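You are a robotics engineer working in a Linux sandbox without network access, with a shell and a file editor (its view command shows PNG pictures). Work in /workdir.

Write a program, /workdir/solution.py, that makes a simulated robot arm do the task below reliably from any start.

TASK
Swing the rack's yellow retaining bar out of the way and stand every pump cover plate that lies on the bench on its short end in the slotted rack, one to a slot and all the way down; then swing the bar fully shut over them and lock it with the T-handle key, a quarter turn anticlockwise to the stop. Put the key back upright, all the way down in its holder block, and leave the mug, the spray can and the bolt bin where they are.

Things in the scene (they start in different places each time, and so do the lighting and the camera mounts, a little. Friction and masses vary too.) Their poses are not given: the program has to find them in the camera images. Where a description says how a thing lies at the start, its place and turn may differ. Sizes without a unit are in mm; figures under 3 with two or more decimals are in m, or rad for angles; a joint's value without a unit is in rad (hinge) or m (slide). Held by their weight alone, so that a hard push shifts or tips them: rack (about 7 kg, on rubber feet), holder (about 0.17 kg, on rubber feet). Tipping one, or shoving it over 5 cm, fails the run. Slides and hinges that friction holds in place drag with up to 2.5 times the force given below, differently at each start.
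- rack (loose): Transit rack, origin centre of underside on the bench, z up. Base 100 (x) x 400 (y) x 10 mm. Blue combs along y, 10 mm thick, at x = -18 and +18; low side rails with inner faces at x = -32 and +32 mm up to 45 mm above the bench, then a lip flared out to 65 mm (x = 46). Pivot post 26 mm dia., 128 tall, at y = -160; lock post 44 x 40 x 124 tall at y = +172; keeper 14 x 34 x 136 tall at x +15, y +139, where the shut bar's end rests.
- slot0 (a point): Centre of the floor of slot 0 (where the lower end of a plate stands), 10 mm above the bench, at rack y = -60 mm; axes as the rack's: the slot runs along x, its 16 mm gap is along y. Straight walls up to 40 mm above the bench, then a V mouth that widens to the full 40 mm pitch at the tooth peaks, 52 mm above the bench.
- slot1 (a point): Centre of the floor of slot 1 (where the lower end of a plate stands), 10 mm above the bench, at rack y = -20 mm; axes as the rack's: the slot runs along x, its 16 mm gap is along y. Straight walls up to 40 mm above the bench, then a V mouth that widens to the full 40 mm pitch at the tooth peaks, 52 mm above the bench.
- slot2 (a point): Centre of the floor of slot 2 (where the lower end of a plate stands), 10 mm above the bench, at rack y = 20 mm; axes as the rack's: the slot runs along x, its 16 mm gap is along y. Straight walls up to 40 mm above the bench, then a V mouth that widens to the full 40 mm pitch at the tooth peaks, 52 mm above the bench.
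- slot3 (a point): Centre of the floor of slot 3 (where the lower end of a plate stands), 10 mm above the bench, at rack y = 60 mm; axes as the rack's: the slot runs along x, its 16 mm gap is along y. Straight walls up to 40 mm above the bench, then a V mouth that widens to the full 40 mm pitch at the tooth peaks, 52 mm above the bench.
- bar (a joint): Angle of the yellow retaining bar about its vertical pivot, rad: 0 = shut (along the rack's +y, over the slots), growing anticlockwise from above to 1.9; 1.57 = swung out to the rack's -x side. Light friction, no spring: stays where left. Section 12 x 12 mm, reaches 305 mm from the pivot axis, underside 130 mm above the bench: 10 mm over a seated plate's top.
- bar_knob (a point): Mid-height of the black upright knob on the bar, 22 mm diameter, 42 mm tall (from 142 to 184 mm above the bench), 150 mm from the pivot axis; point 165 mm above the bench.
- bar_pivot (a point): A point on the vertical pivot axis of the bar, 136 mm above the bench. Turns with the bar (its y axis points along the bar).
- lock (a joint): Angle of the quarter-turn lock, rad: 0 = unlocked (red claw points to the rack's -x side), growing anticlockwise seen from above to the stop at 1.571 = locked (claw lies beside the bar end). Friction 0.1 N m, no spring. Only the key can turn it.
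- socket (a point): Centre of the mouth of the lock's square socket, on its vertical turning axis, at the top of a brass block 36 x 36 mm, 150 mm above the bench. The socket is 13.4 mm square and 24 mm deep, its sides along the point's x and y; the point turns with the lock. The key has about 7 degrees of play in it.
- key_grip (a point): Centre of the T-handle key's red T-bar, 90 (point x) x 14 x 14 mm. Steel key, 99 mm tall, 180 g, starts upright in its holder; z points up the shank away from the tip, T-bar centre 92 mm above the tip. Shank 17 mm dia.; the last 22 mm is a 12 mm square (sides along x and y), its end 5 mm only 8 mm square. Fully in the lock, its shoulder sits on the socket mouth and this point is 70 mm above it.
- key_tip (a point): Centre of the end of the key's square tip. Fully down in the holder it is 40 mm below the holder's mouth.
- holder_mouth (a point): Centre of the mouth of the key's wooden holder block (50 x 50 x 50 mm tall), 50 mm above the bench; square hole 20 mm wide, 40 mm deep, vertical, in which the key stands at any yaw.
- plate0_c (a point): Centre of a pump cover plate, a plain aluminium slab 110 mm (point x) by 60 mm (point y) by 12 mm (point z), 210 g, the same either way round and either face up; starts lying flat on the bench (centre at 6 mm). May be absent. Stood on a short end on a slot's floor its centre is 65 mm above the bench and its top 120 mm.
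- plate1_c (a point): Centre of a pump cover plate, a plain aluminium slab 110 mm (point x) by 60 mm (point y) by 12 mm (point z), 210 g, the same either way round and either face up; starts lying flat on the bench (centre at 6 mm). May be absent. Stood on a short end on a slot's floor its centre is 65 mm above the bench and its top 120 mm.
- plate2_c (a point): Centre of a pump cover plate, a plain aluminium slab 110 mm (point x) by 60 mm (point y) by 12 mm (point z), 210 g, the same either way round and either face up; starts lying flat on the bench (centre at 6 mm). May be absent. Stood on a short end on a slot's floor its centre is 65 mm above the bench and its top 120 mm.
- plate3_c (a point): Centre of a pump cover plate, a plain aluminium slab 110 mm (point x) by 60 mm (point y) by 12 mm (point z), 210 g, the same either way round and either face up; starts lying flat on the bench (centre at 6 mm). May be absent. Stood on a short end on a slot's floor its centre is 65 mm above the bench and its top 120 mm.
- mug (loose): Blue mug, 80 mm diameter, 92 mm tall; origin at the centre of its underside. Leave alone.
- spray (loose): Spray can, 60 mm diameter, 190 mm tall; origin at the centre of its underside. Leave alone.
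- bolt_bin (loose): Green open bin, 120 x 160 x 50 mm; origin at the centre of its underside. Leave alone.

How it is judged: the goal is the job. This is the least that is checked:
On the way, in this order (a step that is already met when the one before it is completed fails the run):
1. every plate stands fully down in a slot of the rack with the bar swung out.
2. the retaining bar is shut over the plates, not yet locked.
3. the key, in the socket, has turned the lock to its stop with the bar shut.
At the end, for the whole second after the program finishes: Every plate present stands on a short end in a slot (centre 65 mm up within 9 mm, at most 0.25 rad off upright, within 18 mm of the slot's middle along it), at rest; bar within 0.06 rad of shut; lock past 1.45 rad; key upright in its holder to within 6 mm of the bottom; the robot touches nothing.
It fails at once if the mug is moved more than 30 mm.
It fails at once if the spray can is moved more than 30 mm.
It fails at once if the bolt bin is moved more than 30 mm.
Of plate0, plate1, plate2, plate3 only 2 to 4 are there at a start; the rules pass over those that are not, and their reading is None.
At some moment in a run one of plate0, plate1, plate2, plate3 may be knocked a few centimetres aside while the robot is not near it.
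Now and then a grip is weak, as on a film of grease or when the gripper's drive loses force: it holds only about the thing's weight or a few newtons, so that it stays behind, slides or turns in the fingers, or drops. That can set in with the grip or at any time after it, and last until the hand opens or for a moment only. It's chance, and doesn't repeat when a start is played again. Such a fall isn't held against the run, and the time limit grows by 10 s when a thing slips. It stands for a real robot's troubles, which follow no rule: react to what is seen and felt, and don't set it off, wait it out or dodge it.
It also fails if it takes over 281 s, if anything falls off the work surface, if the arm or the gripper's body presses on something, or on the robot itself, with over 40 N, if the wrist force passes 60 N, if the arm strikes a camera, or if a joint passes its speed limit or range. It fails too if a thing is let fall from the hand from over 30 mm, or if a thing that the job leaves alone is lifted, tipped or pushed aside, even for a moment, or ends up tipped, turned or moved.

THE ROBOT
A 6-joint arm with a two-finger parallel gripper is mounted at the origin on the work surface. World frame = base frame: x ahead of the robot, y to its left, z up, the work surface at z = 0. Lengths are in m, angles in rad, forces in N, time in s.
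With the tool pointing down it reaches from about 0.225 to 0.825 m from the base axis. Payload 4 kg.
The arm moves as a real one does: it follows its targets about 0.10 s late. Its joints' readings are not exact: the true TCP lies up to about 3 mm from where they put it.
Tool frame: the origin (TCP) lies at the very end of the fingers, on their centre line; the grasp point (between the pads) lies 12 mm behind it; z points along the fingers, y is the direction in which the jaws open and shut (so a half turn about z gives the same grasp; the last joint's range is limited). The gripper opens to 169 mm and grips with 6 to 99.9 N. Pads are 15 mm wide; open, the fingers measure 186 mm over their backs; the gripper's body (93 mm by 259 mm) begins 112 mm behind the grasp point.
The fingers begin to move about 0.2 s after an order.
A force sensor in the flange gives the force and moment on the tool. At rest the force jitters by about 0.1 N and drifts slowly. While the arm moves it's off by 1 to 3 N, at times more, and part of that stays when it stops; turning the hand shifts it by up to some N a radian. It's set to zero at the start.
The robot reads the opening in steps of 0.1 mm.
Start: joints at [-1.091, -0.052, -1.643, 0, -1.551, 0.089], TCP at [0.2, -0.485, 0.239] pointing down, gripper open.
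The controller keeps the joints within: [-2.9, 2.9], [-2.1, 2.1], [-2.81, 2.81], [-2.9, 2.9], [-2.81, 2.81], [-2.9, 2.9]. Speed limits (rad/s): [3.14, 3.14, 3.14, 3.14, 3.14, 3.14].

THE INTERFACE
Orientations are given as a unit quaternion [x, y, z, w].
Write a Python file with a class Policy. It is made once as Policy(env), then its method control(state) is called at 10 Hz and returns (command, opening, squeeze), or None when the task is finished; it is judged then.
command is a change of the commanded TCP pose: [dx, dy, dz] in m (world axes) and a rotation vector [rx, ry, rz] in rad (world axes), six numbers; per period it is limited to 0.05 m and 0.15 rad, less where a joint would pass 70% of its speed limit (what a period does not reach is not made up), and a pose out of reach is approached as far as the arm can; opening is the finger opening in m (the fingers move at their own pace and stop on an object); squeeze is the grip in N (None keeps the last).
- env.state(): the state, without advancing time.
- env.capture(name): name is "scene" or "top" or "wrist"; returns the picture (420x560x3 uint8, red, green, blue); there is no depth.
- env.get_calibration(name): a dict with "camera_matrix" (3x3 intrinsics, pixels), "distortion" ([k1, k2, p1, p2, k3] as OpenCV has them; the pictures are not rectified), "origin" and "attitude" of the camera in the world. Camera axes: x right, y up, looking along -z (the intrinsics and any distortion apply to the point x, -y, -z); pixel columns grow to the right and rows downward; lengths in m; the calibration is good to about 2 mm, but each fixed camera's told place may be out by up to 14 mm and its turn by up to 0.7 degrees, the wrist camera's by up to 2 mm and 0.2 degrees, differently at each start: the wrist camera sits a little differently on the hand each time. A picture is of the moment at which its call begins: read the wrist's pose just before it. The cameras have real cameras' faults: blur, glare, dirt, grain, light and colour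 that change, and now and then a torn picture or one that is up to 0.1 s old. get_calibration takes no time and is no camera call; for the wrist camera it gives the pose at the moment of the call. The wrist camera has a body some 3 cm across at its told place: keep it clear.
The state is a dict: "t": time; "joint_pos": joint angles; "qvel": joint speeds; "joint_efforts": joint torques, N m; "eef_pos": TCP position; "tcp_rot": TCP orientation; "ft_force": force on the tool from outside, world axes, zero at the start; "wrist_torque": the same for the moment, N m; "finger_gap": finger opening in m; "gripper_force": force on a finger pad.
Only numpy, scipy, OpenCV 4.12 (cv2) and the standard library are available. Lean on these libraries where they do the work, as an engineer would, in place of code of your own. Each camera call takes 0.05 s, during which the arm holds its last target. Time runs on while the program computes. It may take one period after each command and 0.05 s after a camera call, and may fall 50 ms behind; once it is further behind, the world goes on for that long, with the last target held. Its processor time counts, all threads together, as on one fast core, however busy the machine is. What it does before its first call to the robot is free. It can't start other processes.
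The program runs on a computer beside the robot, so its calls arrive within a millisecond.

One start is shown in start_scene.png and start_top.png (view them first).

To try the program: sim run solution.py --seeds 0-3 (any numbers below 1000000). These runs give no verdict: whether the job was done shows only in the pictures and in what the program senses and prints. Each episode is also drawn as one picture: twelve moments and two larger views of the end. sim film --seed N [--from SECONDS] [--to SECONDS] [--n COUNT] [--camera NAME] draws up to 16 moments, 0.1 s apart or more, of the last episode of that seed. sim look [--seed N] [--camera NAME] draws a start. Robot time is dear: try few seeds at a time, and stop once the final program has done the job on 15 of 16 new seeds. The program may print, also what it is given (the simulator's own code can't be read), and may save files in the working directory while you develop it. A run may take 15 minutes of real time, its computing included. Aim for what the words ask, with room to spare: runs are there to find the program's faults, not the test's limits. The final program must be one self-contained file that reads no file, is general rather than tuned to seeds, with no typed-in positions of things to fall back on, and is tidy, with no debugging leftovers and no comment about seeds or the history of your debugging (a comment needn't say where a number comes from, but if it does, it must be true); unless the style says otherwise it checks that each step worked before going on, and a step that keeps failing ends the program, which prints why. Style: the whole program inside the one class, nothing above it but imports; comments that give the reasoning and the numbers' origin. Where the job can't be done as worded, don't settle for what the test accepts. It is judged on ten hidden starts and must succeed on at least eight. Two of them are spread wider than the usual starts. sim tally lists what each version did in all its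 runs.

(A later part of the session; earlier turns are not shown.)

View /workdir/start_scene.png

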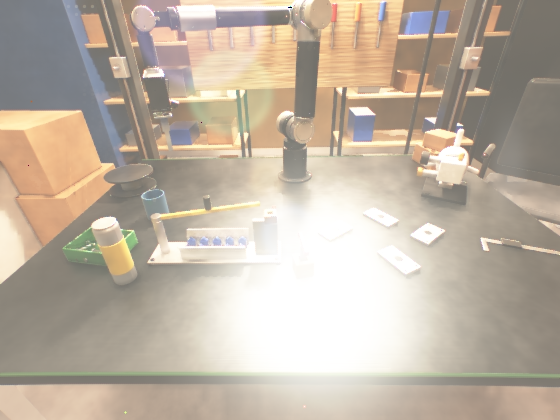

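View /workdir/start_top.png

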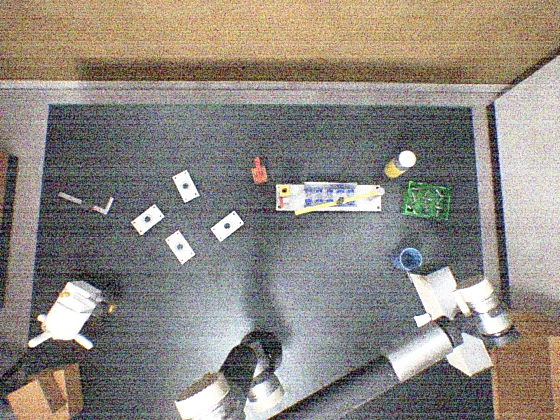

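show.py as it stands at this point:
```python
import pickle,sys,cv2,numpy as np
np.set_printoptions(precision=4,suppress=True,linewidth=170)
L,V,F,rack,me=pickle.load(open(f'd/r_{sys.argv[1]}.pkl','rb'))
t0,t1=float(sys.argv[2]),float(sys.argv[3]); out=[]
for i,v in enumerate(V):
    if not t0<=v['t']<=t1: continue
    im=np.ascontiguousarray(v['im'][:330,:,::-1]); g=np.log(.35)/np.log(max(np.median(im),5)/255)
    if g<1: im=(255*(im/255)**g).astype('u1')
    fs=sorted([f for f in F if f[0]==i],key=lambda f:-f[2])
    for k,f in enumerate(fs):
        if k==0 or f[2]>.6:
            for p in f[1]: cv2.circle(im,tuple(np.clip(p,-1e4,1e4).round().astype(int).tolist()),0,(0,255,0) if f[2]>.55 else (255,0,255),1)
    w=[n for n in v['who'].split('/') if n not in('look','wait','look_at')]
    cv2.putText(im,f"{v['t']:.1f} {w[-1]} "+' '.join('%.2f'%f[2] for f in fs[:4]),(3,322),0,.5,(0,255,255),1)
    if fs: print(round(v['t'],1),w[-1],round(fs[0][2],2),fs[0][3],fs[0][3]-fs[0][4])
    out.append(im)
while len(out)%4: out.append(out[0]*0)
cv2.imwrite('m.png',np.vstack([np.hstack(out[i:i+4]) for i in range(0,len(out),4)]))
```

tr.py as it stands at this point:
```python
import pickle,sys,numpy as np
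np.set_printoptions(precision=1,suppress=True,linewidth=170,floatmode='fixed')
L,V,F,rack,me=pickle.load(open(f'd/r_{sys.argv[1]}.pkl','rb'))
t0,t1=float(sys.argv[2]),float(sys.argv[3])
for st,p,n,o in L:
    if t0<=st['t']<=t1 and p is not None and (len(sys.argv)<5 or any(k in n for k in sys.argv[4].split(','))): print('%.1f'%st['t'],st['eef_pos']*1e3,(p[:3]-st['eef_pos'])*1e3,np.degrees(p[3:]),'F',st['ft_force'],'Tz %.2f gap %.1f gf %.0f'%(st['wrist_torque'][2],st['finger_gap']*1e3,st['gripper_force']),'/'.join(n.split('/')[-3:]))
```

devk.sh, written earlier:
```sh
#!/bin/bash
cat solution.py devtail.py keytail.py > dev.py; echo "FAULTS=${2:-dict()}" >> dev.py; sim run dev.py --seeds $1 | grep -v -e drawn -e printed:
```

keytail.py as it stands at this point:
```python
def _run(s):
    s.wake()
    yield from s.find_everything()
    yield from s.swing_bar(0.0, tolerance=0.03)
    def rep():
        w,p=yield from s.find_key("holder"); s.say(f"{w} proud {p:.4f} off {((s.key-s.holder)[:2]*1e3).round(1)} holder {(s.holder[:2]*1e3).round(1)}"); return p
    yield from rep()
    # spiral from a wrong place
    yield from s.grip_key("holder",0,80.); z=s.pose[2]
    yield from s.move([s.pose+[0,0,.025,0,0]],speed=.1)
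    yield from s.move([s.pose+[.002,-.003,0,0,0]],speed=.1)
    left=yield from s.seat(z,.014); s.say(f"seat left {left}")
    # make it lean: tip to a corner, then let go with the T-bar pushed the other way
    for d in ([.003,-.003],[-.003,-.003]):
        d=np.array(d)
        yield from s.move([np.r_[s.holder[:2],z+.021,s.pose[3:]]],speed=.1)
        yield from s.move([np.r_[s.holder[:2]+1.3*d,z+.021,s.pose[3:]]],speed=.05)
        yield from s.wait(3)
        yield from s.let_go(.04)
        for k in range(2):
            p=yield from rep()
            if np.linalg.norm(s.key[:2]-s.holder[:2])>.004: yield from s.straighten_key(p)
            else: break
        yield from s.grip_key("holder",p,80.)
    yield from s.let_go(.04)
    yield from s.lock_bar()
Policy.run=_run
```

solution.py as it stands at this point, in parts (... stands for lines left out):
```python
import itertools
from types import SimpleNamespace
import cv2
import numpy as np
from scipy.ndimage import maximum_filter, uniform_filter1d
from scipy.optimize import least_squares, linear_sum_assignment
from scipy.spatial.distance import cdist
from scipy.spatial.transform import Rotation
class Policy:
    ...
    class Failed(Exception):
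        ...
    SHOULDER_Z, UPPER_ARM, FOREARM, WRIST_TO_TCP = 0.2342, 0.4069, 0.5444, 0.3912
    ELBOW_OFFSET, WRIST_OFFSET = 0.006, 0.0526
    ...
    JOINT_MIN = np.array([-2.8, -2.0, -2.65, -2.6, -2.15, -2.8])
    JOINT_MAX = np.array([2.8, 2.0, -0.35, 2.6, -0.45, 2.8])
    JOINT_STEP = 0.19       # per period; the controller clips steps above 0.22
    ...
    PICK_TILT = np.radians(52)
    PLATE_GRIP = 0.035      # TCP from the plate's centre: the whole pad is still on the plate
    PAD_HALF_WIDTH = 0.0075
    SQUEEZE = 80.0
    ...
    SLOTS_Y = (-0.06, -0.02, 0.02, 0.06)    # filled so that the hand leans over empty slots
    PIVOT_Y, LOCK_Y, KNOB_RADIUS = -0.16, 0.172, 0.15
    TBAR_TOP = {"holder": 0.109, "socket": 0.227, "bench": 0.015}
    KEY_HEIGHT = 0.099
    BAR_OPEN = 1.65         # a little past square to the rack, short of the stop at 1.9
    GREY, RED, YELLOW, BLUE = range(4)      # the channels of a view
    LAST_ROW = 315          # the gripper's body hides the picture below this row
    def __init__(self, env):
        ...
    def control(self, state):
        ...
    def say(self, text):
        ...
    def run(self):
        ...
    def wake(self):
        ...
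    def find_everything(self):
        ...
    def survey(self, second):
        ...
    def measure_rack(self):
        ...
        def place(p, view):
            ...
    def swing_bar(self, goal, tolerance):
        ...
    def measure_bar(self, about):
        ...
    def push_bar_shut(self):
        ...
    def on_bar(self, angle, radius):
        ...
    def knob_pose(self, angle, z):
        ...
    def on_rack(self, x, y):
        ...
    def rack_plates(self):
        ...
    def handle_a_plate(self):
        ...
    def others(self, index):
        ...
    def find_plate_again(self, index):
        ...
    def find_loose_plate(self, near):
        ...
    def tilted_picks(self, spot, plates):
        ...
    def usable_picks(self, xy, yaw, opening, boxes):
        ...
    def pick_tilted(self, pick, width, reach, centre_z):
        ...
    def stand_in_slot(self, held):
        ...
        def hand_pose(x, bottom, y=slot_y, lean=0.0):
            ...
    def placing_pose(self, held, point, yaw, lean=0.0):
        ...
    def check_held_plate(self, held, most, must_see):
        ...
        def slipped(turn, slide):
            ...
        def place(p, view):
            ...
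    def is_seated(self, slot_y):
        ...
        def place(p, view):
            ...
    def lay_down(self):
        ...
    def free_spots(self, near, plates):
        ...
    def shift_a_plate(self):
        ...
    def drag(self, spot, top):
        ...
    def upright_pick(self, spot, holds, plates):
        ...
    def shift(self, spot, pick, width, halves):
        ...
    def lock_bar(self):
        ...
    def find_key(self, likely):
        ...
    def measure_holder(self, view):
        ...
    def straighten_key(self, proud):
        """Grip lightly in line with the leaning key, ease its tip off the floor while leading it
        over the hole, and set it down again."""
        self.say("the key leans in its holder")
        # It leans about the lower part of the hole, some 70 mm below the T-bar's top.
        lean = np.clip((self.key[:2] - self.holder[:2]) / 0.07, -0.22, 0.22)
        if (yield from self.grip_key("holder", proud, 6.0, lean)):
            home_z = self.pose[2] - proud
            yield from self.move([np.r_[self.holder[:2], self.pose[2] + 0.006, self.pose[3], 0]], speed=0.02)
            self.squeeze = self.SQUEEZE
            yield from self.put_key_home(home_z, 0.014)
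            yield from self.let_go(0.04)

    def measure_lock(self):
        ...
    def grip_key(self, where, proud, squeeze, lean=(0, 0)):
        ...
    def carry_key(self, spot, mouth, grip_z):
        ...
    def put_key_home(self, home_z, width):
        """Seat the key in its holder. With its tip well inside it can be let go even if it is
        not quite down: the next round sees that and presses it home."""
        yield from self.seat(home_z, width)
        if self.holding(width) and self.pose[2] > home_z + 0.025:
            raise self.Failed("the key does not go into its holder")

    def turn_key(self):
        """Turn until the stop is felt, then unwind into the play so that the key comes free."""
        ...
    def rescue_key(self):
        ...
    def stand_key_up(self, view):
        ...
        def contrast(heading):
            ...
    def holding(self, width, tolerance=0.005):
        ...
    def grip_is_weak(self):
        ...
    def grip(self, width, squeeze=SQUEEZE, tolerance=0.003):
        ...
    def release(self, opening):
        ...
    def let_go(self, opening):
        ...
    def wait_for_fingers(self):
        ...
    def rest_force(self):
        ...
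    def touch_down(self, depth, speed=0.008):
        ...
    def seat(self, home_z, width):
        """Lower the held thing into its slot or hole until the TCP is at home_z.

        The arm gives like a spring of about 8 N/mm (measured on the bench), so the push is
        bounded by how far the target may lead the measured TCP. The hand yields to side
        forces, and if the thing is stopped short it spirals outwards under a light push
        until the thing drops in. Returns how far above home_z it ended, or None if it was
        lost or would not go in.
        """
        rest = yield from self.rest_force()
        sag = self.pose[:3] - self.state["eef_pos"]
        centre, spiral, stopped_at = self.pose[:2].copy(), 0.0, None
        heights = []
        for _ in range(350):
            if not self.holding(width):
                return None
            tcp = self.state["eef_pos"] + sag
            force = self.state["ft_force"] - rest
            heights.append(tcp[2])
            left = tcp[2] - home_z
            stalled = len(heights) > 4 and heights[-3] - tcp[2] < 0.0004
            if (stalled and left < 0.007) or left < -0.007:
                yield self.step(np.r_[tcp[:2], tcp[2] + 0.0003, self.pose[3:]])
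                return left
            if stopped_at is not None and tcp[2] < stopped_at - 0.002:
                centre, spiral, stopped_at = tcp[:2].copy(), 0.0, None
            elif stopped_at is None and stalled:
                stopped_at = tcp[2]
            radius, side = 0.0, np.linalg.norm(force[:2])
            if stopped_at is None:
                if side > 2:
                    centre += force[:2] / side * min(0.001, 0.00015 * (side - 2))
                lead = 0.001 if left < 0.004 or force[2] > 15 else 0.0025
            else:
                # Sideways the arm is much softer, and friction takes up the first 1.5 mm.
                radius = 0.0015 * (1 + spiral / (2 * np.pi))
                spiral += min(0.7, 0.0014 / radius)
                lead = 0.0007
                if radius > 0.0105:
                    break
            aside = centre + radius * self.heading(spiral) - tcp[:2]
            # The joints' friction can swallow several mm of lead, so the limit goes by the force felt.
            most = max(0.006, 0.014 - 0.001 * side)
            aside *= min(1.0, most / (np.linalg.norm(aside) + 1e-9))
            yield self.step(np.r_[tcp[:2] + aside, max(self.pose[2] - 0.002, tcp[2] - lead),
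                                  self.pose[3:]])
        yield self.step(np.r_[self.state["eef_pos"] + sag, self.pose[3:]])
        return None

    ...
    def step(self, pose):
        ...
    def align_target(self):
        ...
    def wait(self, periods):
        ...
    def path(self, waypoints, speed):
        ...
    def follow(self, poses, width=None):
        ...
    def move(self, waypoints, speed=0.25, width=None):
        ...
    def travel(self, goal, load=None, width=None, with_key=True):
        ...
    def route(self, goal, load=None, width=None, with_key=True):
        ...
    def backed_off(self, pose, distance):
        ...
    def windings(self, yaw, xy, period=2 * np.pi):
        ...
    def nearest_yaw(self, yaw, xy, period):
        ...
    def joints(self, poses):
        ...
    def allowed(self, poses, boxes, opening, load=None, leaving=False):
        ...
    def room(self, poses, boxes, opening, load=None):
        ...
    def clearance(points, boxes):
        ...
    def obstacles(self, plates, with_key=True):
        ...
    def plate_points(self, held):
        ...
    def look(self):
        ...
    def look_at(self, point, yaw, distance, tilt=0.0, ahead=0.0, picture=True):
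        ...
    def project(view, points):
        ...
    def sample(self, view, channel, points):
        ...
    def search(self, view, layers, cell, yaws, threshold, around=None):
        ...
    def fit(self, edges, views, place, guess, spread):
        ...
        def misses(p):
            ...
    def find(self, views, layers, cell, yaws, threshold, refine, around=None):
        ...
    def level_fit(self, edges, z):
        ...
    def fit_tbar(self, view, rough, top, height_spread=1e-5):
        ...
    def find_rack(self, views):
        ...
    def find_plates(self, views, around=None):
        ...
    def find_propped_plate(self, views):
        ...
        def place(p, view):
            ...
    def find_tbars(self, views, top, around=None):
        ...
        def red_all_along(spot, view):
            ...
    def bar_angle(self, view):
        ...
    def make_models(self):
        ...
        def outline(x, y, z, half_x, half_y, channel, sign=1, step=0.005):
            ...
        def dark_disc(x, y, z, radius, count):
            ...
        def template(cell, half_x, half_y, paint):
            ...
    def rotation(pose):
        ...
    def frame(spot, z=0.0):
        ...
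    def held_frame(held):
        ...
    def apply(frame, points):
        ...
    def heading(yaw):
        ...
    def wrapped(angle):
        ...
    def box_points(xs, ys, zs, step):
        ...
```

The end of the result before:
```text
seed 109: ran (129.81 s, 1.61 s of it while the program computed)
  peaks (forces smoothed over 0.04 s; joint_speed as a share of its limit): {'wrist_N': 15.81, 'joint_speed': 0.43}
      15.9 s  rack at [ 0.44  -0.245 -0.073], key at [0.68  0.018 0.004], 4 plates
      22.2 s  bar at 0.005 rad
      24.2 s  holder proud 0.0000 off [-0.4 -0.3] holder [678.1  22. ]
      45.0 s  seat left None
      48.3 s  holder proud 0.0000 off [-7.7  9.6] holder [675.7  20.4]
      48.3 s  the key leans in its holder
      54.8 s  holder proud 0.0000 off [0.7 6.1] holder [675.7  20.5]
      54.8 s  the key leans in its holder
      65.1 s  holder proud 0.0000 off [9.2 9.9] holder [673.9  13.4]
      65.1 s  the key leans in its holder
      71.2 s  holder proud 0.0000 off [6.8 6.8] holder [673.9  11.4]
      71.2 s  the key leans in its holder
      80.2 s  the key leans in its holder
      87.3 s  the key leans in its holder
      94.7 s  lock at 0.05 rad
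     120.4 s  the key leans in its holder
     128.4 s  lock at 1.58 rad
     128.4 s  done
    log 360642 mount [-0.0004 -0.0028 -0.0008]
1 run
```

```bash
cd /workdir && python3 show.py 360642 23 130; python3 tr.py 360642 27 45.2 | awk 'NR%4==0' | cut -c1-130; python3 tr.py 360642 49.5 54 | cut -c1-150;  python3 tr.py 360642 66.5 70.5 | cut -c1-150
```

View /workdir/m.png

```text
24.2 find_key 1.0 [ 0.6777  0.0217  0.0056 -0.      0.9736] [ 0.0009  0.0004  0.0056 -0.     -0.0264]
48.3 find_key 1.0 [ 0.6681  0.03   -0.0016 -0.0059  1.0289] [-0.0001  0.0001  0.0008 -0.0059  0.0289]
54.8 find_key 1.0 [ 0.6763  0.0265 -0.0074 -0.      0.9827] [ 0.0006  0.0001 -0.0074 -0.     -0.0173]
65.1 find_key 1.0 [ 0.6831  0.0232 -0.0479 -0.0068  1.0212] [ 0.001  -0.      0.0004 -0.0068  0.0212]
71.2 find_key 1.0 [ 0.6807  0.0181  3.0615 -0.0055  1.0056] [ 0.0003  0.     -0.0019 -0.0055  0.0056]
80.2 find_key 1.0 [ 0.6738  0.0175 -0.0682 -0.      0.9885] [-0.0001  0.0002 -0.0682 -0.     -0.0115]
87.3 find_key 1.0 [ 0.6753  0.0164 -0.0709 -0.      0.9859] [ 0.0013 -0.0001 -0.0709 -0.     -0.0141]
93.3 find_key 1.0 [ 0.6722  0.0082 -0.0738 -0.      0.9832] [ 0.0013  0.0008 -0.0738 -0.     -0.0168]
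94.7 measure_lock 1.0 [ 0.4509 -0.0722 -0.0254] [-0.0015  0.001   0.068 ]
120.4 find_key 1.0 [ 0.6658  0.0141 -0.031  -0.      0.9865] [ 0.0012  0.     -0.031  -0.     -0.0135]
126.9 find_key 1.0 [ 0.6696  0.0064 -0.0371 -0.      0.974 ] [ 0.0008  0.0014 -0.0371 -0.     -0.026 ]
128.4 measure_lock 1.0 [ 0.4507 -0.072   1.5029] [-0.0017  0.0012  0.0763]
27.4 [679.5  20.7 124.3] [ 0.3 -2.0 -1.8] [0.3 0.0] F [ 0.4 -1.2 -1.8] Tz -0.02 gap 13.2 gf 80 seat/rest_force/wait
27.8 [679.7  17.7 122.6] [ 0.1  1.0 -3.0] [0.3 0.0] F [ 1.0 -1.2 -1.7] Tz -0.04 gap 13.2 gf 80 seat
28.2 [680.3  17.2 118.9] [-0.6  1.5 -3.0] [0.3 0.0] F [ 1.0 -1.0 -0.6] Tz -0.06 gap 13.2 gf 80 seat
28.6 [679.8  17.5 115.2] [-0.0  1.2 -3.0] [0.3 0.0] F [ 0.3 -1.6  8.7] Tz -0.05 gap 13.2 gf 80 seat
29.0 [680.1  17.9 115.1] [-2.2  1.5 -1.2] [0.3 0.0] F [-0.0 -2.8  9.7] Tz -0.04 gap 13.2 gf 80 seat
29.4 [679.5  17.5 115.1] [ 1.3 -1.2 -1.2] [0.3 0.0] F [ 0.3 -1.5  9.9] Tz -0.04 gap 13.2 gf 80 seat
29.8 [681.0  17.5 115.1] [ 0.9  3.4 -1.2] [0.3 0.0] F [-1.8 -1.8 10.5] Tz -0.05 gap 13.2 gf 80 seat
30.2 [679.7  18.2 115.1] [-2.6  2.6 -1.2] [0.3 0.0] F [ 0.8 -3.1  9.2] Tz -0.05 gap 13.2 gf 80 seat
30.6 [678.6  17.3 115.1] [-1.5 -1.5 -1.2] [0.3 0.0] F [ 2.2 -1.0  9.4] Tz -0.05 gap 13.2 gf 80 seat
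31.0 [679.7  16.8 115.1] [ 2.6 -1.5 -1.2] [0.3 0.0] F [0.3 0.7 9.3] Tz -0.05 gap 13.2 gf 80 seat
31.4 [681.8  17.6 115.1] [ 2.2  2.6 -1.2] [0.3 0.0] F [-3.1 -1.8 11.3] Tz -0.06 gap 13.2 gf 80 seat
31.8 [681.4  18.3 115.1] [-1.5  5.2 -1.2] [0.3 0.0] F [-2.0 -3.7 10.3] Tz -0.06 gap 13.2 gf 80 seat
32.2 [679.1  18.4 115.1] [-3.9  2.7 -1.2] [0.3 0.0] F [ 1.4 -3.0  8.4] Tz -0.05 gap 13.2 gf 80 seat
32.6 [677.8  17.3 115.1] [-2.4 -1.7 -1.2] [0.3 0.0] F [ 3.1 -1.4  8.2] Tz -0.03 gap 13.2 gf 80 seat
33.0 [679.0  16.5 115.2] [ 1.0 -3.4 -1.2] [0.3 0.0] F [1.2 1.4 9.1] Tz -0.04 gap 13.2 gf 80 seat
33.4 [681.2  16.4 115.2] [ 3.5 -0.7 -1.2] [0.3 0.0] F [-2.4  1.5 10.6] Tz -0.06 gap 13.2 gf 80 seat
33.8 [683.0  17.5 115.2] [ 2.3  3.5 -1.2] [0.3 0.0] F [-3.6 -2.2 12.0] Tz -0.07 gap 13.2 gf 80 seat
34.2 [682.5  18.5 115.2] [-1.0  6.3 -1.2] [0.3 0.0] F [-2.7 -3.7 10.2] Tz -0.06 gap 13.2 gf 80 seat
34.6 [679.5  18.9 115.0] [-3.4  5.1 -1.2] [0.3 0.0] F [ 1.7 -4.7  8.9] Tz -0.07 gap 13.2 gf 80 seat
35.0 [677.4  18.3 115.1] [-4.3  1.2 -1.2] [0.3 0.0] F [ 4.2 -3.0  7.1] Tz -0.05 gap 13.2 gf 80 seat
35.4 [676.9  17.5 115.1] [-2.4 -3.3 -1.2] [0.3 0.0] F [ 4.8 -1.6  6.9] Tz -0.03 gap 13.2 gf 80 seat
35.8 [678.6  15.6 115.3] [ 0.7 -4.0 -1.2] [0.3 0.0] F [1.5 2.1 8.5] Tz -0.04 gap 13.2 gf 80 seat
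36.2 [680.9  15.4 115.3] [ 3.6 -2.1 -1.2] [0.3 0.0] F [-1.9  2.3 10.6] Tz -0.06 gap 13.2 gf 80 seat
36.6 [683.7  16.9 115.4] [ 3.5  1.1 -1.2] [0.3 0.0] F [-3.9 -0.6 12.4] Tz -0.05 gap 13.2 gf 80 seat
37.0 [684.5  18.1 115.6] [ 1.3  5.2 -1.2] [0.3 0.0] F [-4.1 -3.7 11.3] Tz -0.06 gap 13.2 gf 80 seat
37.4 [682.1  19.1 115.1] [-0.8  7.3 -1.2] [0.3 0.0] F [-2.1 -5.1  9.7] Tz -0.07 gap 13.2 gf 80 seat
37.8 [679.4  19.4 115.0] [-3.6  6.2 -1.2] [0.3 0.0] F [ 1.1 -5.7  8.6] Tz -0.06 gap 13.2 gf 80 seat
38.2 [677.0  19.0 115.1] [-4.9  2.6 -1.2] [0.3 0.0] F [ 4.4 -3.0  6.5] Tz -0.05 gap 13.2 gf 80 seat
38.6 [675.3  18.1 115.1] [-3.4 -2.0 -1.2] [0.3 0.0] F [ 4.9 -0.6  7.2] Tz -0.04 gap 13.2 gf 80 seat
39.0 [675.7  16.5 115.3] [-0.6 -4.8 -1.2] [0.3 0.0] F [3.4 2.2 8.1] Tz -0.05 gap 13.2 gf 80 seat
39.4 [678.0  14.9 115.5] [ 2.4 -4.8 -1.2] [0.3 0.0] F [-0.1  3.6  9.3] Tz -0.05 gap 13.2 gf 80 seat
39.8 [681.0  14.5 115.3] [ 4.5 -2.4 -1.2] [0.3 0.0] F [-3.8  2.6 11.6] Tz -0.03 gap 13.2 gf 80 seat
40.2 [684.7  15.8 115.8] [ 3.8  0.9 -1.2] [0.3 0.0] F [-4.4 -0.3 12.8] Tz -0.06 gap 13.2 gf 80 seat
40.6 [685.9  17.0 116.1] [ 2.2  5.2 -1.2] [0.3 0.0] F [-3.9 -3.1 11.0] Tz -0.05 gap 13.2 gf 80 seat
41.0 [685.3  18.4 116.1] [-0.6  8.1 -1.2] [0.3 0.0] F [-3.2 -5.6 10.0] Tz -0.06 gap 13.2 gf 80 seat
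41.4 [681.3  20.4 115.0] [-2.0  7.6 -1.2] [0.3 0.0] F [-0.3 -6.1  9.5] Tz -0.06 gap 13.2 gf 80 seat
41.8 [679.0  20.4 115.0] [-4.9  5.9 -1.2] [0.3 0.0] F [ 2.6 -5.1  7.5] Tz -0.05 gap 13.2 gf 80 seat
42.2 [675.6  20.6 115.1] [-4.9  1.4 -1.2] [0.3 0.0] F [ 4.4 -2.9  6.9] Tz -0.05 gap 13.2 gf 80 seat
42.6 [673.7  20.0 115.1] [-3.5 -3.5 -1.2] [0.3 0.0] F [ 4.8 -1.6  7.0] Tz -0.05 gap 13.2 gf 80 seat
43.0 [673.9  17.4 115.3] [-1.1 -5.8 -1.2] [0.3 0.0] F [3.7 2.9 9.5] Tz -0.06 gap 13.2 gf 80 seat
43.4 [675.8  14.3 115.4] [ 1.8 -5.4 -1.2] [0.3 0.0] F [-0.1  3.2  9.3] Tz -0.05 gap 13.2 gf 80 seat
43.8 [678.7  12.9 115.3] [ 4.4 -3.8 -1.2] [0.3 0.0] F [-3.3  2.4 11.2] Tz -0.02 gap 13.2 gf 80 seat
44.2 [683.1  13.2 115.9] [ 4.7 -1.1 -1.2] [0.3 0.0] F [-4.8  1.9 13.6] Tz -0.06 gap 13.2 gf 80 seat
44.6 [686.0  15.1 116.3] [ 4.0  2.0 -1.2] [0.3 0.0] F [-4.9 -1.8 12.5] Tz -0.04 gap 13.2 gf 80 seat
45.0 [686.6  15.9 116.4] [-0.9  1.0 -0.2] [0.3 0.0] F [-3.7 -3.4 11.1] Tz -0.03 gap 13.2 gf 80 move/follow
49.5 [669.1  28.5 109.9] [  0.2   1.5 -10.2] [-0.1  6.3] F [ 0.2 -1.5  0.2] Tz -0.04 gap 40.0 gf 0 grip_key/move/follow
49.6 [669.0  28.7 103.5] [ 0.3  1.2 -5.9] [-0.1  6.3] F [ 0.3 -1.6  0.2] Tz -0.03 gap 40.0 gf 0 grip_key/move/follow
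49.7 [669.1  28.9  99.4] [ 0.3  1.1 -1.9] [-0.1  6.3] F [ 0.4 -1.7 -0.1] Tz -0.05 gap 40.0 gf 0 grip/wait_for_fingers/wait
49.8 [669.1  29.1  97.7] [ 0.2  0.9 -0.1] [-0.1  6.3] F [ 0.2 -1.3 -0.0] Tz -0.04 gap 40.0 gf 0 grip/wait_for_fingers/wait
49.9 [669.3  29.2  97.6] [ 0.0  0.8 -0.0] [-0.1  6.3] F [ 0.6 -1.4  0.5] Tz -0.04 gap 40.0 gf 0 grip/wait_for_fingers/wait
50.0 [669.3  29.2  97.6] [ 0.0  0.7 -0.0] [-0.1  6.3] F [ 0.5 -1.3  0.2] Tz -0.04 gap 24.3 gf 0 grip/wait_for_fingers/wait
50.1 [669.3  29.0  97.6] [-0.0  0.9 -0.0] [-0.1  6.3] F [ 0.1 -1.7  0.5] Tz -0.05 gap 14.9 gf 6 grip/wait_for_fingers/wait
50.2 [669.3  29.1  97.6] [-0.0  0.9 -0.1] [-0.1  6.3] F [ 0.4 -1.4  0.3] Tz -0.05 gap 14.9 gf 6 straighten_key/grip_key/wait
50.3 [669.3  29.0  97.6] [-0.0  0.9 -0.1] [-0.1  6.3] F [ 0.5 -1.6  0.5] Tz -0.04 gap 14.9 gf 6 straighten_key/grip_key/wait
50.4 [669.4  29.1  97.6] [0.2 0.6 0.2] [-0.1  6.1] F [ 0.1 -1.6  0.5] Tz -0.04 gap 14.9 gf 6 straighten_key/move/follow
50.5 [669.3  29.1  97.3] [ 0.7 -0.1  0.9] [-0.1  5.6] F [-0.1 -1.4  4.8] Tz -0.04 gap 14.9 gf 6 straighten_key/move/follow
50.6 [669.2  29.4  97.3] [ 1.5 -1.5  1.6] [-0.1  5.0] F [ 0.4 -1.6  3.3] Tz -0.06 gap 14.9 gf 6 straighten_key/move/follow
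50.7 [669.3  29.6  97.4] [ 2.3 -3.1  2.3] [-0.1  4.1] F [ 0.3 -1.1  0.9] Tz -0.04 gap 15.0 gf 6 straighten_key/move/follow
50.8 [669.9  28.7  97.8] [ 2.6 -3.5  2.8] [-0.1  3.2] F [ 0.7 -1.6 -0.3] Tz -0.04 gap 14.9 gf 6 straighten_key/move/follow
50.9 [670.9  26.9  98.5] [ 2.6 -3.1  2.9] [-0.1  2.3] F [ 0.0 -0.8 -1.5] Tz -0.02 gap 14.6 gf 6 straighten_key/move/follow
51.0 [671.9  24.9  99.5] [ 2.4 -2.4  2.8] [-0.1  1.4] F [ 0.2 -1.1 -1.4] Tz -0.04 gap 14.4 gf 6 straighten_key/move/follow
51.1 [673.1  23.1 100.8] [ 1.9 -1.7  2.2] [-0.1  0.7] F [ 0.2 -1.4 -1.9] Tz -0.03 gap 14.3 gf 6 straighten_key/move/follow
51.2 [674.2  21.6 101.8] [ 1.3 -0.9  1.5] [-0.1  0.2] F [ 0.8 -1.3 -1.8] Tz -0.03 gap 14.0 gf 6 straighten_key/move/follow
51.3 [675.0  20.5 102.6] [ 0.7 -0.1  0.9] [-0.1  0.0] F [ 0.7 -0.9 -1.9] Tz -0.03 gap 14.0 gf 6 straighten_key/move/follow
51.4 [675.6  19.9 103.1] [0.1 0.5 0.4] [-0.1  0.0] F [ 0.6 -0.7 -2.2] Tz -0.03 gap 13.9 gf 6 seat/rest_force/wait
51.5 [675.9  19.8 103.4] [-0.2  0.6  0.2] [-0.1  0.0] F [ 0.3 -0.4 -2.3] Tz -0.03 gap 13.1 gf 80 seat/rest_force/wait
51.6 [676.0  19.8 103.5] [-0.2  0.6  0.1] [-0.1  0.0] F [ 0.5 -0.6 -2.3] Tz -0.03 gap 13.1 gf 80 seat/rest_force/wait
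51.7 [676.0  19.8 103.5] [-0.2  0.6 -2.0] [-0.1  0.0] F [ 0.3 -0.5 -2.4] Tz -0.04 gap 13.1 gf 80 straighten_key/put_key_home/seat
51.8 [676.0  19.8 103.5] [-0.2  0.6 -2.5] [-0.1  0.0] F [ 0.2 -0.5 -1.5] Tz -0.03 gap 13.1 gf 80 straighten_key/put_key_home/seat
51.9 [676.1  19.8 103.0] [-0.4  0.6 -2.5] [-0.1  0.0] F [ 0.2 -0.6 -1.7] Tz -0.04 gap 13.1 gf 80 straighten_key/put_key_home/seat
52.0 [676.3  19.8 102.7] [-0.6  0.6 -2.5] [-0.1  0.0] F [ 0.4 -0.7 -1.6] Tz -0.03 gap 13.1 gf 80 straighten_key/put_key_home/seat
52.1 [676.5  19.8 102.0] [-0.8  0.6 -2.5] [-0.1  0.0] F [ 0.3 -1.0 -1.4] Tz -0.04 gap 13.1 gf 80 straighten_key/put_key_home/seat
52.2 [676.6  19.8 101.1] [-0.9  0.6 -1.0] [-0.1  0.0] F [ 0.2 -1.2 -1.3] Tz -0.05 gap 13.1 gf 80 straighten_key/put_key_home/seat
52.3 [676.7  19.8 100.3] [-1.0  0.6 -1.0] [-0.1  0.0] F [ 0.4 -0.9 -1.5] Tz -0.04 gap 13.1 gf 80 straighten_key/put_key_home/seat
52.4 [676.6  19.8 100.1] [-0.8  0.6 -1.0] [-0.1  0.0] F [ 0.7 -1.1 -1.3] Tz -0.04 gap 13.1 gf 80 straighten_key/put_key_home/seat
52.5 [676.1  19.8  99.5] [-0.4  0.6 -1.0] [-0.1  0.0] F [ 0.8 -1.0 -1.3] Tz -0.04 gap 13.1 gf 80 straighten_key/put_key_home/seat
52.6 [676.1  19.8  99.4] [-0.3  0.6 -1.0] [-0.1  0.0] F [ 0.9 -0.9  0.6] Tz -0.06 gap 13.1 gf 80 straighten_key/put_key_home/seat
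52.7 [676.2  19.8  99.4] [-0.2  0.6  0.3] [-0.1  0.0] F [ 0.7 -0.7  2.5] Tz -0.04 gap 13.1 gf 80 straighten_key/put_key_home/seat
52.8 [676.2  19.8  99.3] [-0.2  0.6  0.3] [-0.1  0.0] F [ 0.8 -0.6  2.6] Tz -0.04 gap 13.1 gf 80 release/wait_for_fingers/wait
52.9 [676.2  19.8  99.3] [-0.2  0.6  0.3] [-0.1  0.0] F [ 0.6 -0.7  2.7] Tz -0.05 gap 13.1 gf 80 release/wait_for_fingers/wait
53.0 [676.1  19.8  99.3] [-0.1  0.6  0.4] [-0.1  0.0] F [ 0.8 -0.9  2.6] Tz -0.04 gap 13.1 gf 80 release/wait_for_fingers/wait
53.1 [675.6  19.5  99.0] [0.3 0.9 0.6] [-0.1  0.0] F [ 0.6 -1.3  0.5] Tz -0.05 gap 28.8 gf 0 release/wait_for_fingers/wait
53.2 [675.5  19.4  98.9] [0.5 1.0 0.8] [-0.1  0.0] F [ 0.7 -1.3  0.5] Tz -0.05 gap 38.6 gf 0 release/wait_for_fingers/wait
53.3 [675.4  19.4  98.9] [0.5 1.0 0.8] [-0.1  0.0] F [ 0.9 -1.3  0.5] Tz -0.05 gap 39.8 gf 0 release/wait_for_fingers/wait
53.4 [675.4  19.4  98.9] [0.6 1.0 5.8] [-0.1  0.0] F [ 0.9 -1.1  0.5] Tz -0.06 gap 40.0 gf 0 let_go/move/follow
53.5 [674.6  19.3  99.3] [ 1.3  1.1 15.4] [-0.1  0.0] F [ 0.8 -1.1 -0.6] Tz -0.06 gap 40.0 gf 0 let_go/move/follow
53.6 [674.3  19.3 103.4] [ 1.7  1.1 21.2] [-0.1  0.0] F [ 0.5 -1.4 -1.4] Tz -0.06 gap 40.0 gf 0 let_go/move/follow
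53.7 [674.9  19.3 113.4] [ 1.0  1.1 21.2] [-0.1  0.0] F [ 0.5 -1.6 -0.8] Tz -0.04 gap 40.0 gf 0 let_go/move/follow
53.8 [675.6  19.4 124.7] [ 0.3  1.0 15.0] [-0.1  0.0] F [ 1.3 -1.1 -0.4] Tz -0.06 gap 40.0 gf 0 let_go/move/follow
53.9 [676.1  19.4 134.5] [-6.3  2.9  8.1] [-0.1  0.0] F [ 1.2 -1.2  0.4] Tz -0.05 gap 40.0 gf 0 find_key/look_at/follow
66.5 [681.6  22.4  99.8] [ 0.0  0.9 -2.2] [-2.7 -7.2] F [ 1.1 -1.4  0.4] Tz -0.04 gap 40.0 gf 0 grip/wait_for_fingers/wait
66.6 [681.5  22.5  97.9] [ 0.1  0.8 -0.3] [-2.7 -7.2] F [ 1.1 -1.1  0.2] Tz -0.05 gap 40.0 gf 0 grip/wait_for_fingers/wait
66.7 [681.6  22.6  97.7] [-0.0  0.7 -0.1] [-2.7 -7.2] F [ 0.9 -1.2  0.8] Tz -0.06 gap 40.0 gf 0 grip/wait_for_fingers/wait
66.8 [681.7  22.6  97.7] [-0.0  0.7 -0.1] [-2.7 -7.2] F [ 1.0 -1.4  0.5] Tz -0.05 gap 24.3 gf 0 grip/wait_for_fingers/wait
66.9 [681.7  22.7  97.7] [-0.1  0.6 -0.1] [-2.7 -7.2] F [ 0.9 -2.2  1.1] Tz -0.03 gap 15.0 gf 6 grip/wait_for_fingers/wait
67.0 [681.7  22.7  97.7] [-0.1  0.6 -0.1] [-2.7 -7.2] F [ 1.0 -1.5  1.0] Tz -0.05 gap 15.0 gf 6 straighten_key/grip_key/wait
67.1 [681.7  22.7  97.7] [-0.0  0.7 -0.1] [-2.7 -7.2] F [ 1.0 -1.7  1.3] Tz -0.02 gap 15.0 gf 6 straighten_key/grip_key/wait
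67.2 [681.7  22.6  97.7] [-0.3  0.3  0.1] [-2.7 -6.9] F [ 1.2 -1.8  1.5] Tz -0.04 gap 15.0 gf 6 straighten_key/move/follow
67.3 [681.6  22.6  96.9] [-0.8 -0.4  1.4] [-2.7 -6.4] F [ 1.5 -1.5  1.8] Tz -0.03 gap 15.1 gf 6 straighten_key/move/follow
67.4 [681.0  22.5  96.1] [-1.0 -1.4  2.8] [-2.7 -5.6] F [ 1.6 -1.4  2.6] Tz -0.02 gap 15.2 gf 7 straighten_key/move/follow
67.5 [680.2  21.9  96.5] [-1.4 -2.1  3.2] [-2.7 -4.6] F [ 1.4 -1.9  1.4] Tz -0.03 gap 15.1 gf 6 straighten_key/move/follow
67.6 [679.3  21.0  97.5] [-1.5 -2.6  3.1] [-2.7 -3.6] F [ 1.7 -1.5  0.5] Tz -0.05 gap 14.9 gf 6 straighten_key/move/follow
67.7 [678.2  19.9  98.8] [-1.6 -3.0  2.6] [-2.7 -2.6] F [ 1.2 -1.6 -1.3] Tz -0.04 gap 14.6 gf 6 straighten_key/move/follow
67.8 [676.9  18.7  99.7] [-1.4 -3.1  2.6] [-2.7 -1.5] F [ 1.0 -0.6 -1.9] Tz -0.05 gap 14.5 gf 6 straighten_key/move/follow
67.9 [676.0  17.3 100.9] [-1.3 -2.8  2.0] [-2.7 -0.8] F [ 0.9 -1.1 -2.2] Tz -0.06 gap 14.3 gf 6 straighten_key/move/follow
68.0 [675.0  16.1 102.2] [-0.9 -2.4  1.2] [-2.7 -0.3] F [ 1.5 -0.9 -1.7] Tz -0.05 gap 14.2 gf 6 straighten_key/move/follow
68.1 [674.3  15.5 103.0] [-0.5 -2.2  0.6] [-2.7 -0.0] F [ 0.9 -0.9 -1.8] Tz -0.06 gap 14.2 gf 6 straighten_key/move/follow
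68.2 [673.9  14.4 103.5] [-0.1 -1.0  0.1] [-2.7 -0.0] F [ 0.9 -0.9 -1.7] Tz -0.04 gap 14.0 gf 6 seat/rest_force/wait
68.3 [673.7  13.6 103.6] [ 0.2 -0.2  0.0] [-2.7 -0.0] F [ 1.0 -0.6 -2.0] Tz -0.05 gap 13.1 gf 80 seat/rest_force/wait
68.4 [673.7  13.2 103.5] [0.1 0.2 0.1] [-2.7 -0.0] F [ 0.9 -0.5 -1.5] Tz -0.06 gap 13.1 gf 80 seat/rest_force/wait
68.5 [673.8  12.9 103.6] [ 0.0  0.5 -2.0] [-2.7 -0.0] F [ 1.0 -0.6 -1.5] Tz -0.06 gap 13.1 gf 80 straighten_key/put_key_home/seat
68.6 [673.9  12.7 103.3] [-0.0  0.6 -2.5] [-2.7 -0.0] F [ 0.7 -0.4 -0.9] Tz -0.04 gap 13.1 gf 80 straighten_key/put_key_home/seat
68.7 [674.0  12.7 102.4] [-0.2  0.7 -2.5] [-2.7 -0.0] F [ 1.0 -0.5 -1.1] Tz -0.05 gap 13.1 gf 80 straighten_key/put_key_home/seat
68.8 [674.1  12.7 101.8] [-0.2  0.7 -2.5] [-2.7 -0.0] F [ 0.9 -0.6 -0.6] Tz -0.05 gap 13.1 gf 80 straighten_key/put_key_home/seat
68.9 [674.1  12.7 101.3] [-0.2  0.7 -1.0] [-2.7 -0.0] F [ 0.7 -0.3 -0.8] Tz -0.05 gap 13.1 gf 80 straighten_key/put_key_home/seat
69.0 [674.1  12.7 101.1] [-0.3  0.7 -1.0] [-2.7 -0.0] F [ 0.8 -0.2 -1.0] Tz -0.03 gap 13.1 gf 80 straighten_key/put_key_home/seat
69.1 [674.1  12.6 101.0] [0.0 0.5 0.3] [-2.7 -0.0] F [ 0.7 -0.3 -0.6] Tz -0.04 gap 13.1 gf 80 straighten_key/put_key_home/seat
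69.2 [674.0  12.6 100.6] [0.1 0.5 0.7] [-2.7 -0.0] F [ 0.7 -0.2 -0.7] Tz -0.05 gap 13.1 gf 80 release/wait_for_fingers/wait
69.3 [673.6  12.3 100.2] [0.6 0.8 1.1] [-2.7 -0.0] F [ 1.2 -0.5 -1.1] Tz -0.04 gap 13.1 gf 80 release/wait_for_fingers/wait
69.4 [673.3  12.2 100.1] [0.8 0.9 1.2] [-2.7 -0.0] F [ 0.9 -0.2 -0.8] Tz -0.03 gap 13.1 gf 80 release/wait_for_fingers/wait
69.5 [673.4  11.6 100.6] [0.8 1.5 0.7] [-2.7 -0.0] F [ 0.3 -0.8  0.2] Tz -0.02 gap 28.8 gf 0 release/wait_for_fingers/wait
69.6 [673.8  11.3 101.0] [0.4 1.8 0.3] [-2.7 -0.0] F [ 0.5 -1.1 -0.0] Tz -0.04 gap 38.6 gf 0 release/wait_for_fingers/wait
69.7 [673.9  11.2 101.2] [0.2 1.9 0.0] [-2.7 -0.0] F [ 0.4 -1.1  0.3] Tz -0.04 gap 39.8 gf 0 release/wait_for_fingers/wait
69.8 [674.0  11.2 101.3] [0.1 1.9 5.0] [-2.7 -0.0] F [ 0.6 -1.1  0.2] Tz -0.04 gap 40.0 gf 0 let_go/move/follow
69.9 [673.8  11.2 102.1] [ 0.4  1.9 14.2] [-2.7 -0.0] F [ 0.4 -1.0 -0.2] Tz -0.03 gap 40.0 gf 0 let_go/move/follow
70.0 [673.3  11.1 106.2] [ 0.8  2.0 20.1] [-2.7 -0.0] F [ 0.1 -1.4 -1.3] Tz -0.05 gap 40.0 gf 0 let_go/move/follow
70.1 [673.7  11.2 115.7] [ 0.5  1.9 20.6] [-2.7 -0.0] F [ 0.1 -1.6 -0.5] Tz -0.03 gap 40.0 gf 0 let_go/move/follow
70.2 [674.1  11.3 126.7] [ 0.0  1.8 14.6] [-2.7 -0.0] F [ 0.6 -1.3 -0.3] Tz -0.04 gap 40.0 gf 0 let_go/move/follow
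70.3 [674.5  11.6 136.3] [-6.4  3.7  7.8] [-2.7 -0.0] F [ 0.6 -1.5  0.7] Tz -0.04 gap 40.0 gf 0 find_key/look_at/follow
70.4 [673.3  11.9 142.0] [-17.2   7.8   7.7] [-2.5 -0.0] F [ 0.3 -1.2 -0.5] Tz -0.04 gap 40.0 gf 0 find_key/look_at/follow
```

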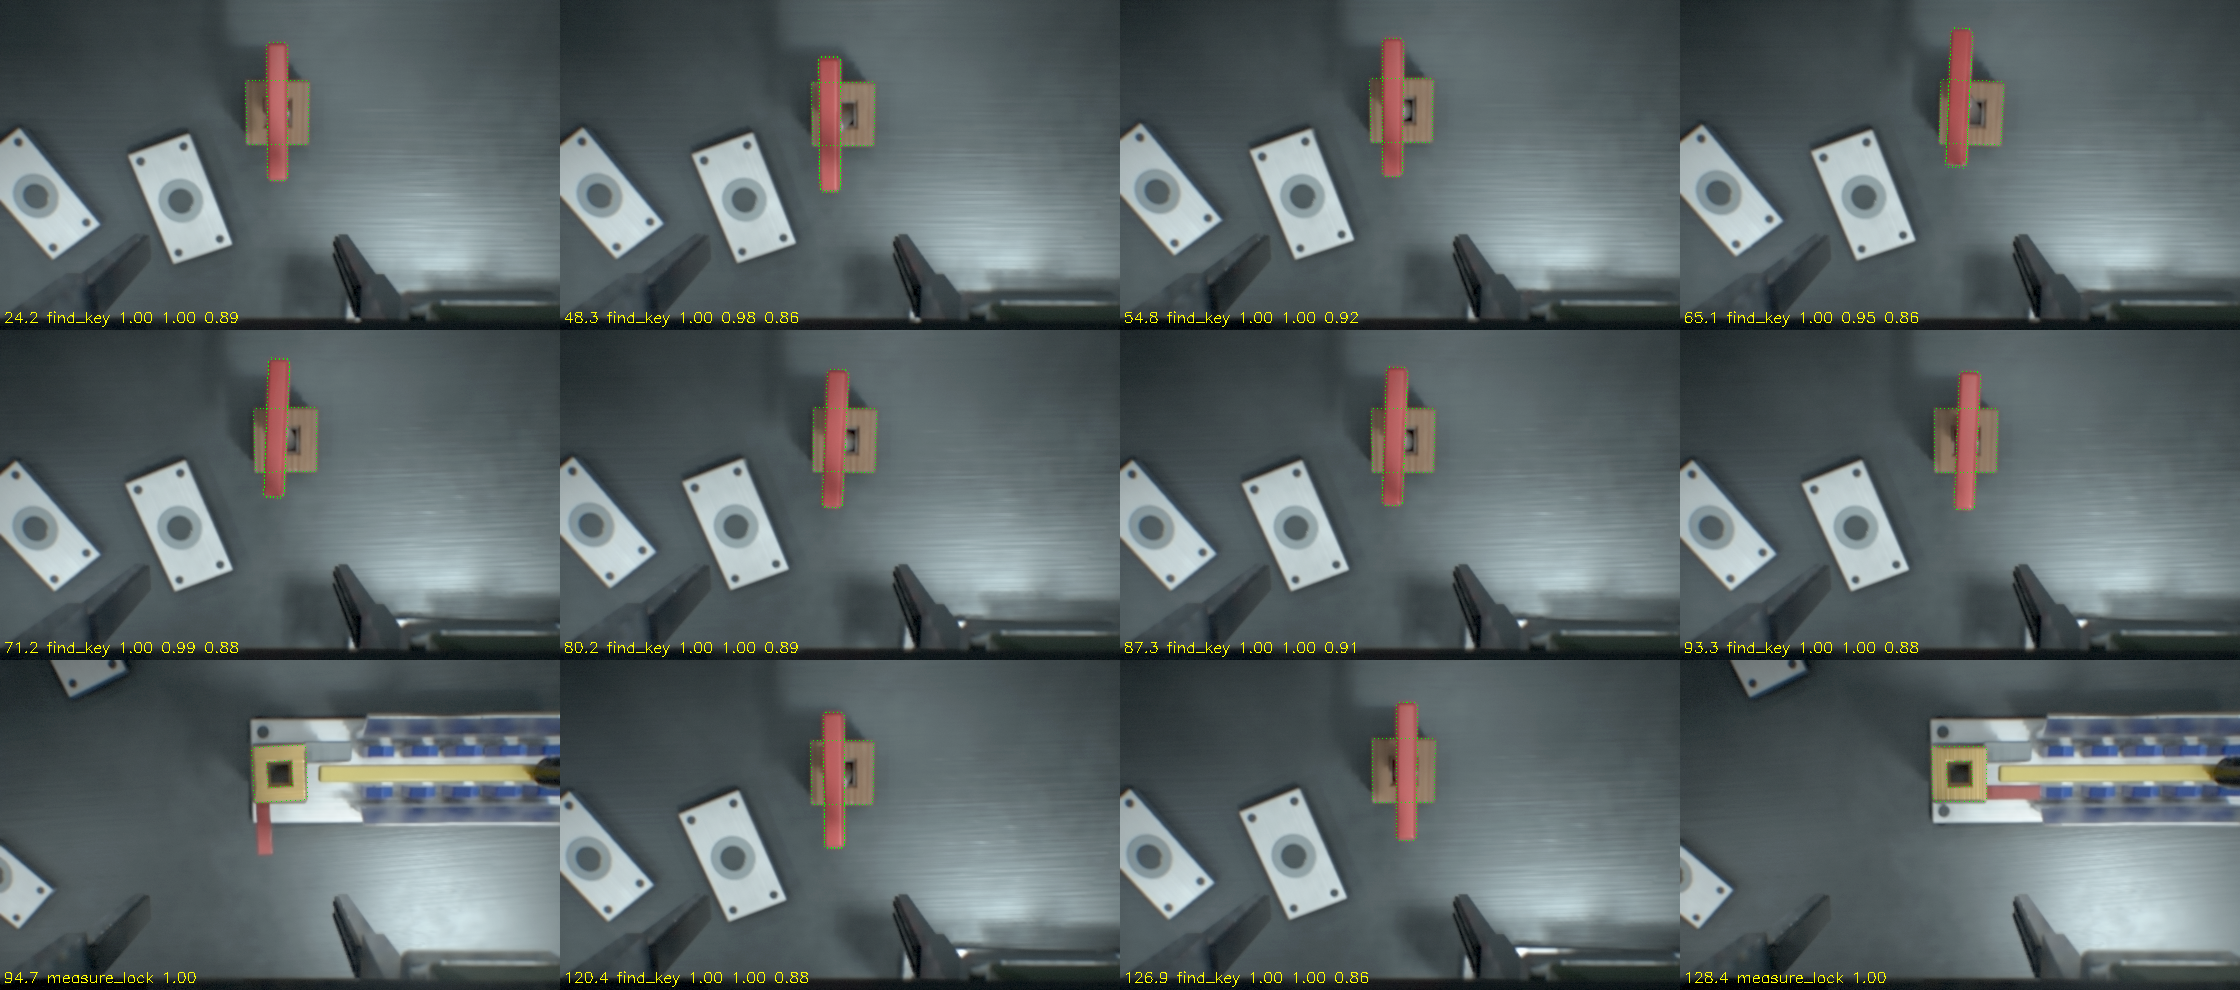

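```bash
cd /workdir && python3 - <<'E'
import pickle,numpy as np,glob
np.set_printoptions(precision=3,suppress=True,linewidth=170)
L,V,F,rack,me=pickle.load(open('d/r_360642.pkl','rb'))
S=[st for st,p,n,o in L if 27.6<st['t']<44.9]
f=np.array([s['ft_force'] for s in S]);m=np.array([s['wrist_torque'] for s in S])
f-=f[:4].mean(0);m-=m[:4].mean(0)
for a,b in zip(f[:24],m[:24]): print(a,b)
A=np.c_[f[12:],np.ones(len(f)-12)]
for k in (0,1):
    c,*_=np.linalg.lstsq(A,m[12:,k],rcond=None);print(k,c,np.std(A@c-m[12:,k]))
for fn in sorted(glob.glob('d/r_*')):
    L,*_=pickle.load(open(fn,'rb'))
    segs=[];prev=None
    for st,p,n,o in L:
        k=n if n.endswith('seat') else None
        if k and k!=prev: segs.append([n.split('/')[-2] if '/' in n else n,0])
        if k: segs[-1][1]+=1
        prev=k
    print(fn,segs)
E
```

```text
[-0.091 -0.191 -0.184] [-0.005 -0.018 -0.002]
[ 0.256 -0.105 -0.233] [-0.03  -0.019 -0.001]
[-0.012  0.15  -0.106] [-0.002  0.026  0.002]
[-0.154  0.146  0.523] [0.037 0.011 0.   ]
[-0.273  0.083  0.071] [ 0.018 -0.012 -0.006]
[0.178 0.112 0.84 ] [ 0.043 -0.023 -0.017]
[0.07  0.125 0.117] [ 0.016 -0.002 -0.011]
[-0.007 -0.051  0.345] [-0.011 -0.022  0.006]
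[-0.108 -0.376  6.814] [-0.083  0.017 -0.015]
[-0.442 -0.483 10.177] [-0.096  0.094 -0.011]
[-0.568 -0.575 11.499] [-0.064  0.175 -0.02 ]
[-0.805 -0.484 12.335] [-0.092  0.197 -0.002]
[-1.044 -1.191 11.519] [-0.28   0.23  -0.006]
[-0.791 -1.739 11.106] [-0.42   0.205  0.   ]
[-0.335 -1.505 11.252] [-0.383 -0.061  0.001]
[-0.294 -1.034 11.309] [-0.256 -0.055  0.004]
[-0.463  0.083 11.449] [0.106 0.004 0.008]
[-0.494 -0.403 11.358] [-0.12  -0.002  0.003]
[-0.358 -0.331 10.897] [-0.028  0.029 -0.006]
[-1.42  -0.517 11.389] [-0.064  0.344 -0.006]
[-2.396 -0.538 11.784] [-0.094  0.612 -0.008]
[-2.605 -0.7   11.944] [-0.089  0.727 -0.01 ]
[-2.466 -1.931 12.152] [-0.237  0.713 -0.019]
[-2.647 -2.428 11.177] [-0.638  0.726 -0.013]
0 [-0.004  0.311  0.005  0.018] 0.06805117207775944
1 [-0.303 -0.019  0.022 -0.278] 0.06646376449120951
d/r_341632.pkl [['stand_in_slot', 37], ['stand_in_slot', 37], ['stand_in_slot', 38], ['lock_bar', 27], ['lock_bar', 40]]
d/r_344932.pkl [['stand_in_slot', 36], ['stand_in_slot', 37], ['stand_in_slot', 37], ['lock_bar', 29], ['put_key_home', 40]]
d/r_348385.pkl [['stand_in_slot', 39], ['stand_in_slot', 39], ['stand_in_slot', 39], ['stand_in_slot', 40], ['lock_bar', 28], ['put_key_home', 40]]
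d/r_355241.pkl [['stand_in_slot', 36], ['stand_in_slot', 38], ['stand_in_slot', 38], ['put_key_home', 7]]
d/r_355739.pkl [['stand_in_slot', 40], ['stand_in_slot', 38], ['put_key_home', 6], ['lock_bar', 28]]
d/r_357595.pkl [['stand_in_slot', 36], ['is_seated', 40], ['stand_in_slot', 37], ['put_key_home', 39], ['lock_bar', 23], ['put_key_home', 41]]
d/r_360074.pkl [['stand_in_slot', 36], ['stand_in_slot', 35], ['stand_in_slot', 39], ['stand_in_slot', 38], ['lock_bar', 25], ['lock_bar', 39]]
d/r_360642.pkl [['seat', 173], ['put_key_home', 11], ['put_key_home', 7], ['put_key_home', 7], ['put_key_home', 7], ['put_key_home', 19], ['put_key_home', 7], ['lock_bar', 45], ['put_key_home', 39], ['put_key_home', 13]]
d/r_361216.pkl [['stand_in_slot', 36], ['stand_in_slot', 37], ['put_key_home', 38], ['lock_bar', 29], ['put_key_home', 39]]
d/r_368655.pkl [['stand_in_slot', 37], ['is_seated', 32], ['stand_in_slot', 39], ['stand_in_slot', 37], ['lock_bar', 27], ['put_key_home', 41]]
d/r_369032.pkl [['stand_in_slot', 38], ['stand_in_slot', 35], ['stand_in_slot', 37], ['stand_in_slot', 37], ['lock_bar', 23], ['lock_bar', 34]]
d/r_377382.pkl [['stand_in_slot', 37], ['stand_in_slot', 38], ['lock_bar', 24], ['put_key_home', 40]]
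d/r_378367.pkl [['stand_in_slot', 39], ['stand_in_slot', 39], ['is_seated', 40], ['lock_bar', 24], ['put_key_home', 39]]
d/r_379368.pkl [['stand_in_slot', 38], ['stand_in_slot', 36], ['stand_in_slot', 34], ['lock_bar', 27], ['lock_bar', 38]]
```

```bash
cd /workdir && python3 - <<'E'
exec(open('ed.py').read())
rep('''            yield from self.move([np.r_[self.holder[:2], self.pose[2] + 0.006, self.pose[3], 0]], speed=0.02)
''','''            # It leans because its tip was put down to the other side, so aim 1 mm to this side.
            xy = self.holder[:2] + 0.001 * lean / np.linalg.norm(lean)
            yield from self.move([np.r_[xy, self.pose[2] + 0.006, self.pose[3], 0]], speed=0.02)
''')
rep('''            raise self.Failed("the key does not go into its holder")
''','''            raise self.Failed("the key does not go into its holder")
        self.squeeze = 6.0              # pads that spring off a hard grip can flick it off its tip
        yield from self.wait(3)
''')
rep('''            stalled = len(heights) > 4 and heights[-3] - tcp[2] < 0.0004
''','''            # With no force to show for it, a short halt is only the joints' friction.
            halt = 3 if force[2] > 3 else 8
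            stalled = len(heights) > halt + 1 and heights[-halt] - tcp[2] < 0.0004
''')
save()
s=open('keytail.py').read()
a=s.index("    # spiral from");b=s.index("    # make it lean")
open('keytail.py','w').write(s[:a]+'''    yield from s.grip_key("holder",0,80.); z=s.pose[2]
'''+s[b:].replace("        yield from s.grip_key(\"holder\",p,80.)\n    yield from s.let_go(.04)\n","        p=yield from rep()\n        if d[0]>0: yield from s.grip_key(\"holder\",p,80.)\n")+"")
E
./devk.sh 109
```

```text
seed 109: ran (95.0 s, 1.6 s of it while the program computed)
  peaks (forces smoothed over 0.04 s; joint_speed as a share of its limit): {'wrist_N': 15.79, 'joint_speed': 0.43}
      15.9 s  rack at [ 0.44  -0.245 -0.073], key at [0.68  0.018 0.004], 4 plates
      22.1 s  bar at 0.005 rad
      24.2 s  holder proud 0.0000 off [-0.4 -0.2] holder [678.2  21.9]
      29.8 s  holder proud 0.0152 off [ 2.2 -2.8] holder [677.6  21.9]
      30.6 s  holder proud 0.0142 off [ 2.3 -3. ] holder [677.8  22.1]
      36.0 s  holder proud 0.0000 off [8.1 9.3] holder [678.7  21.3]
      36.0 s  the key leans in its holder
      43.1 s  holder proud 0.0000 off [3.3 6.6] holder [678.9  21. ]
      43.1 s  the key leans in its holder
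      50.2 s  holder proud 0.0000 off [0.5 6.5] holder [678.9  20.6]
      51.1 s  the key leans in its holder
      58.6 s  the key leans in its holder
      67.7 s  lock at 0.04 rad
      93.5 s  lock at 1.58 rad
      93.5 s  done
    log 360642 mount [-0.0004 -0.0027 -0.0008]
1 run
```

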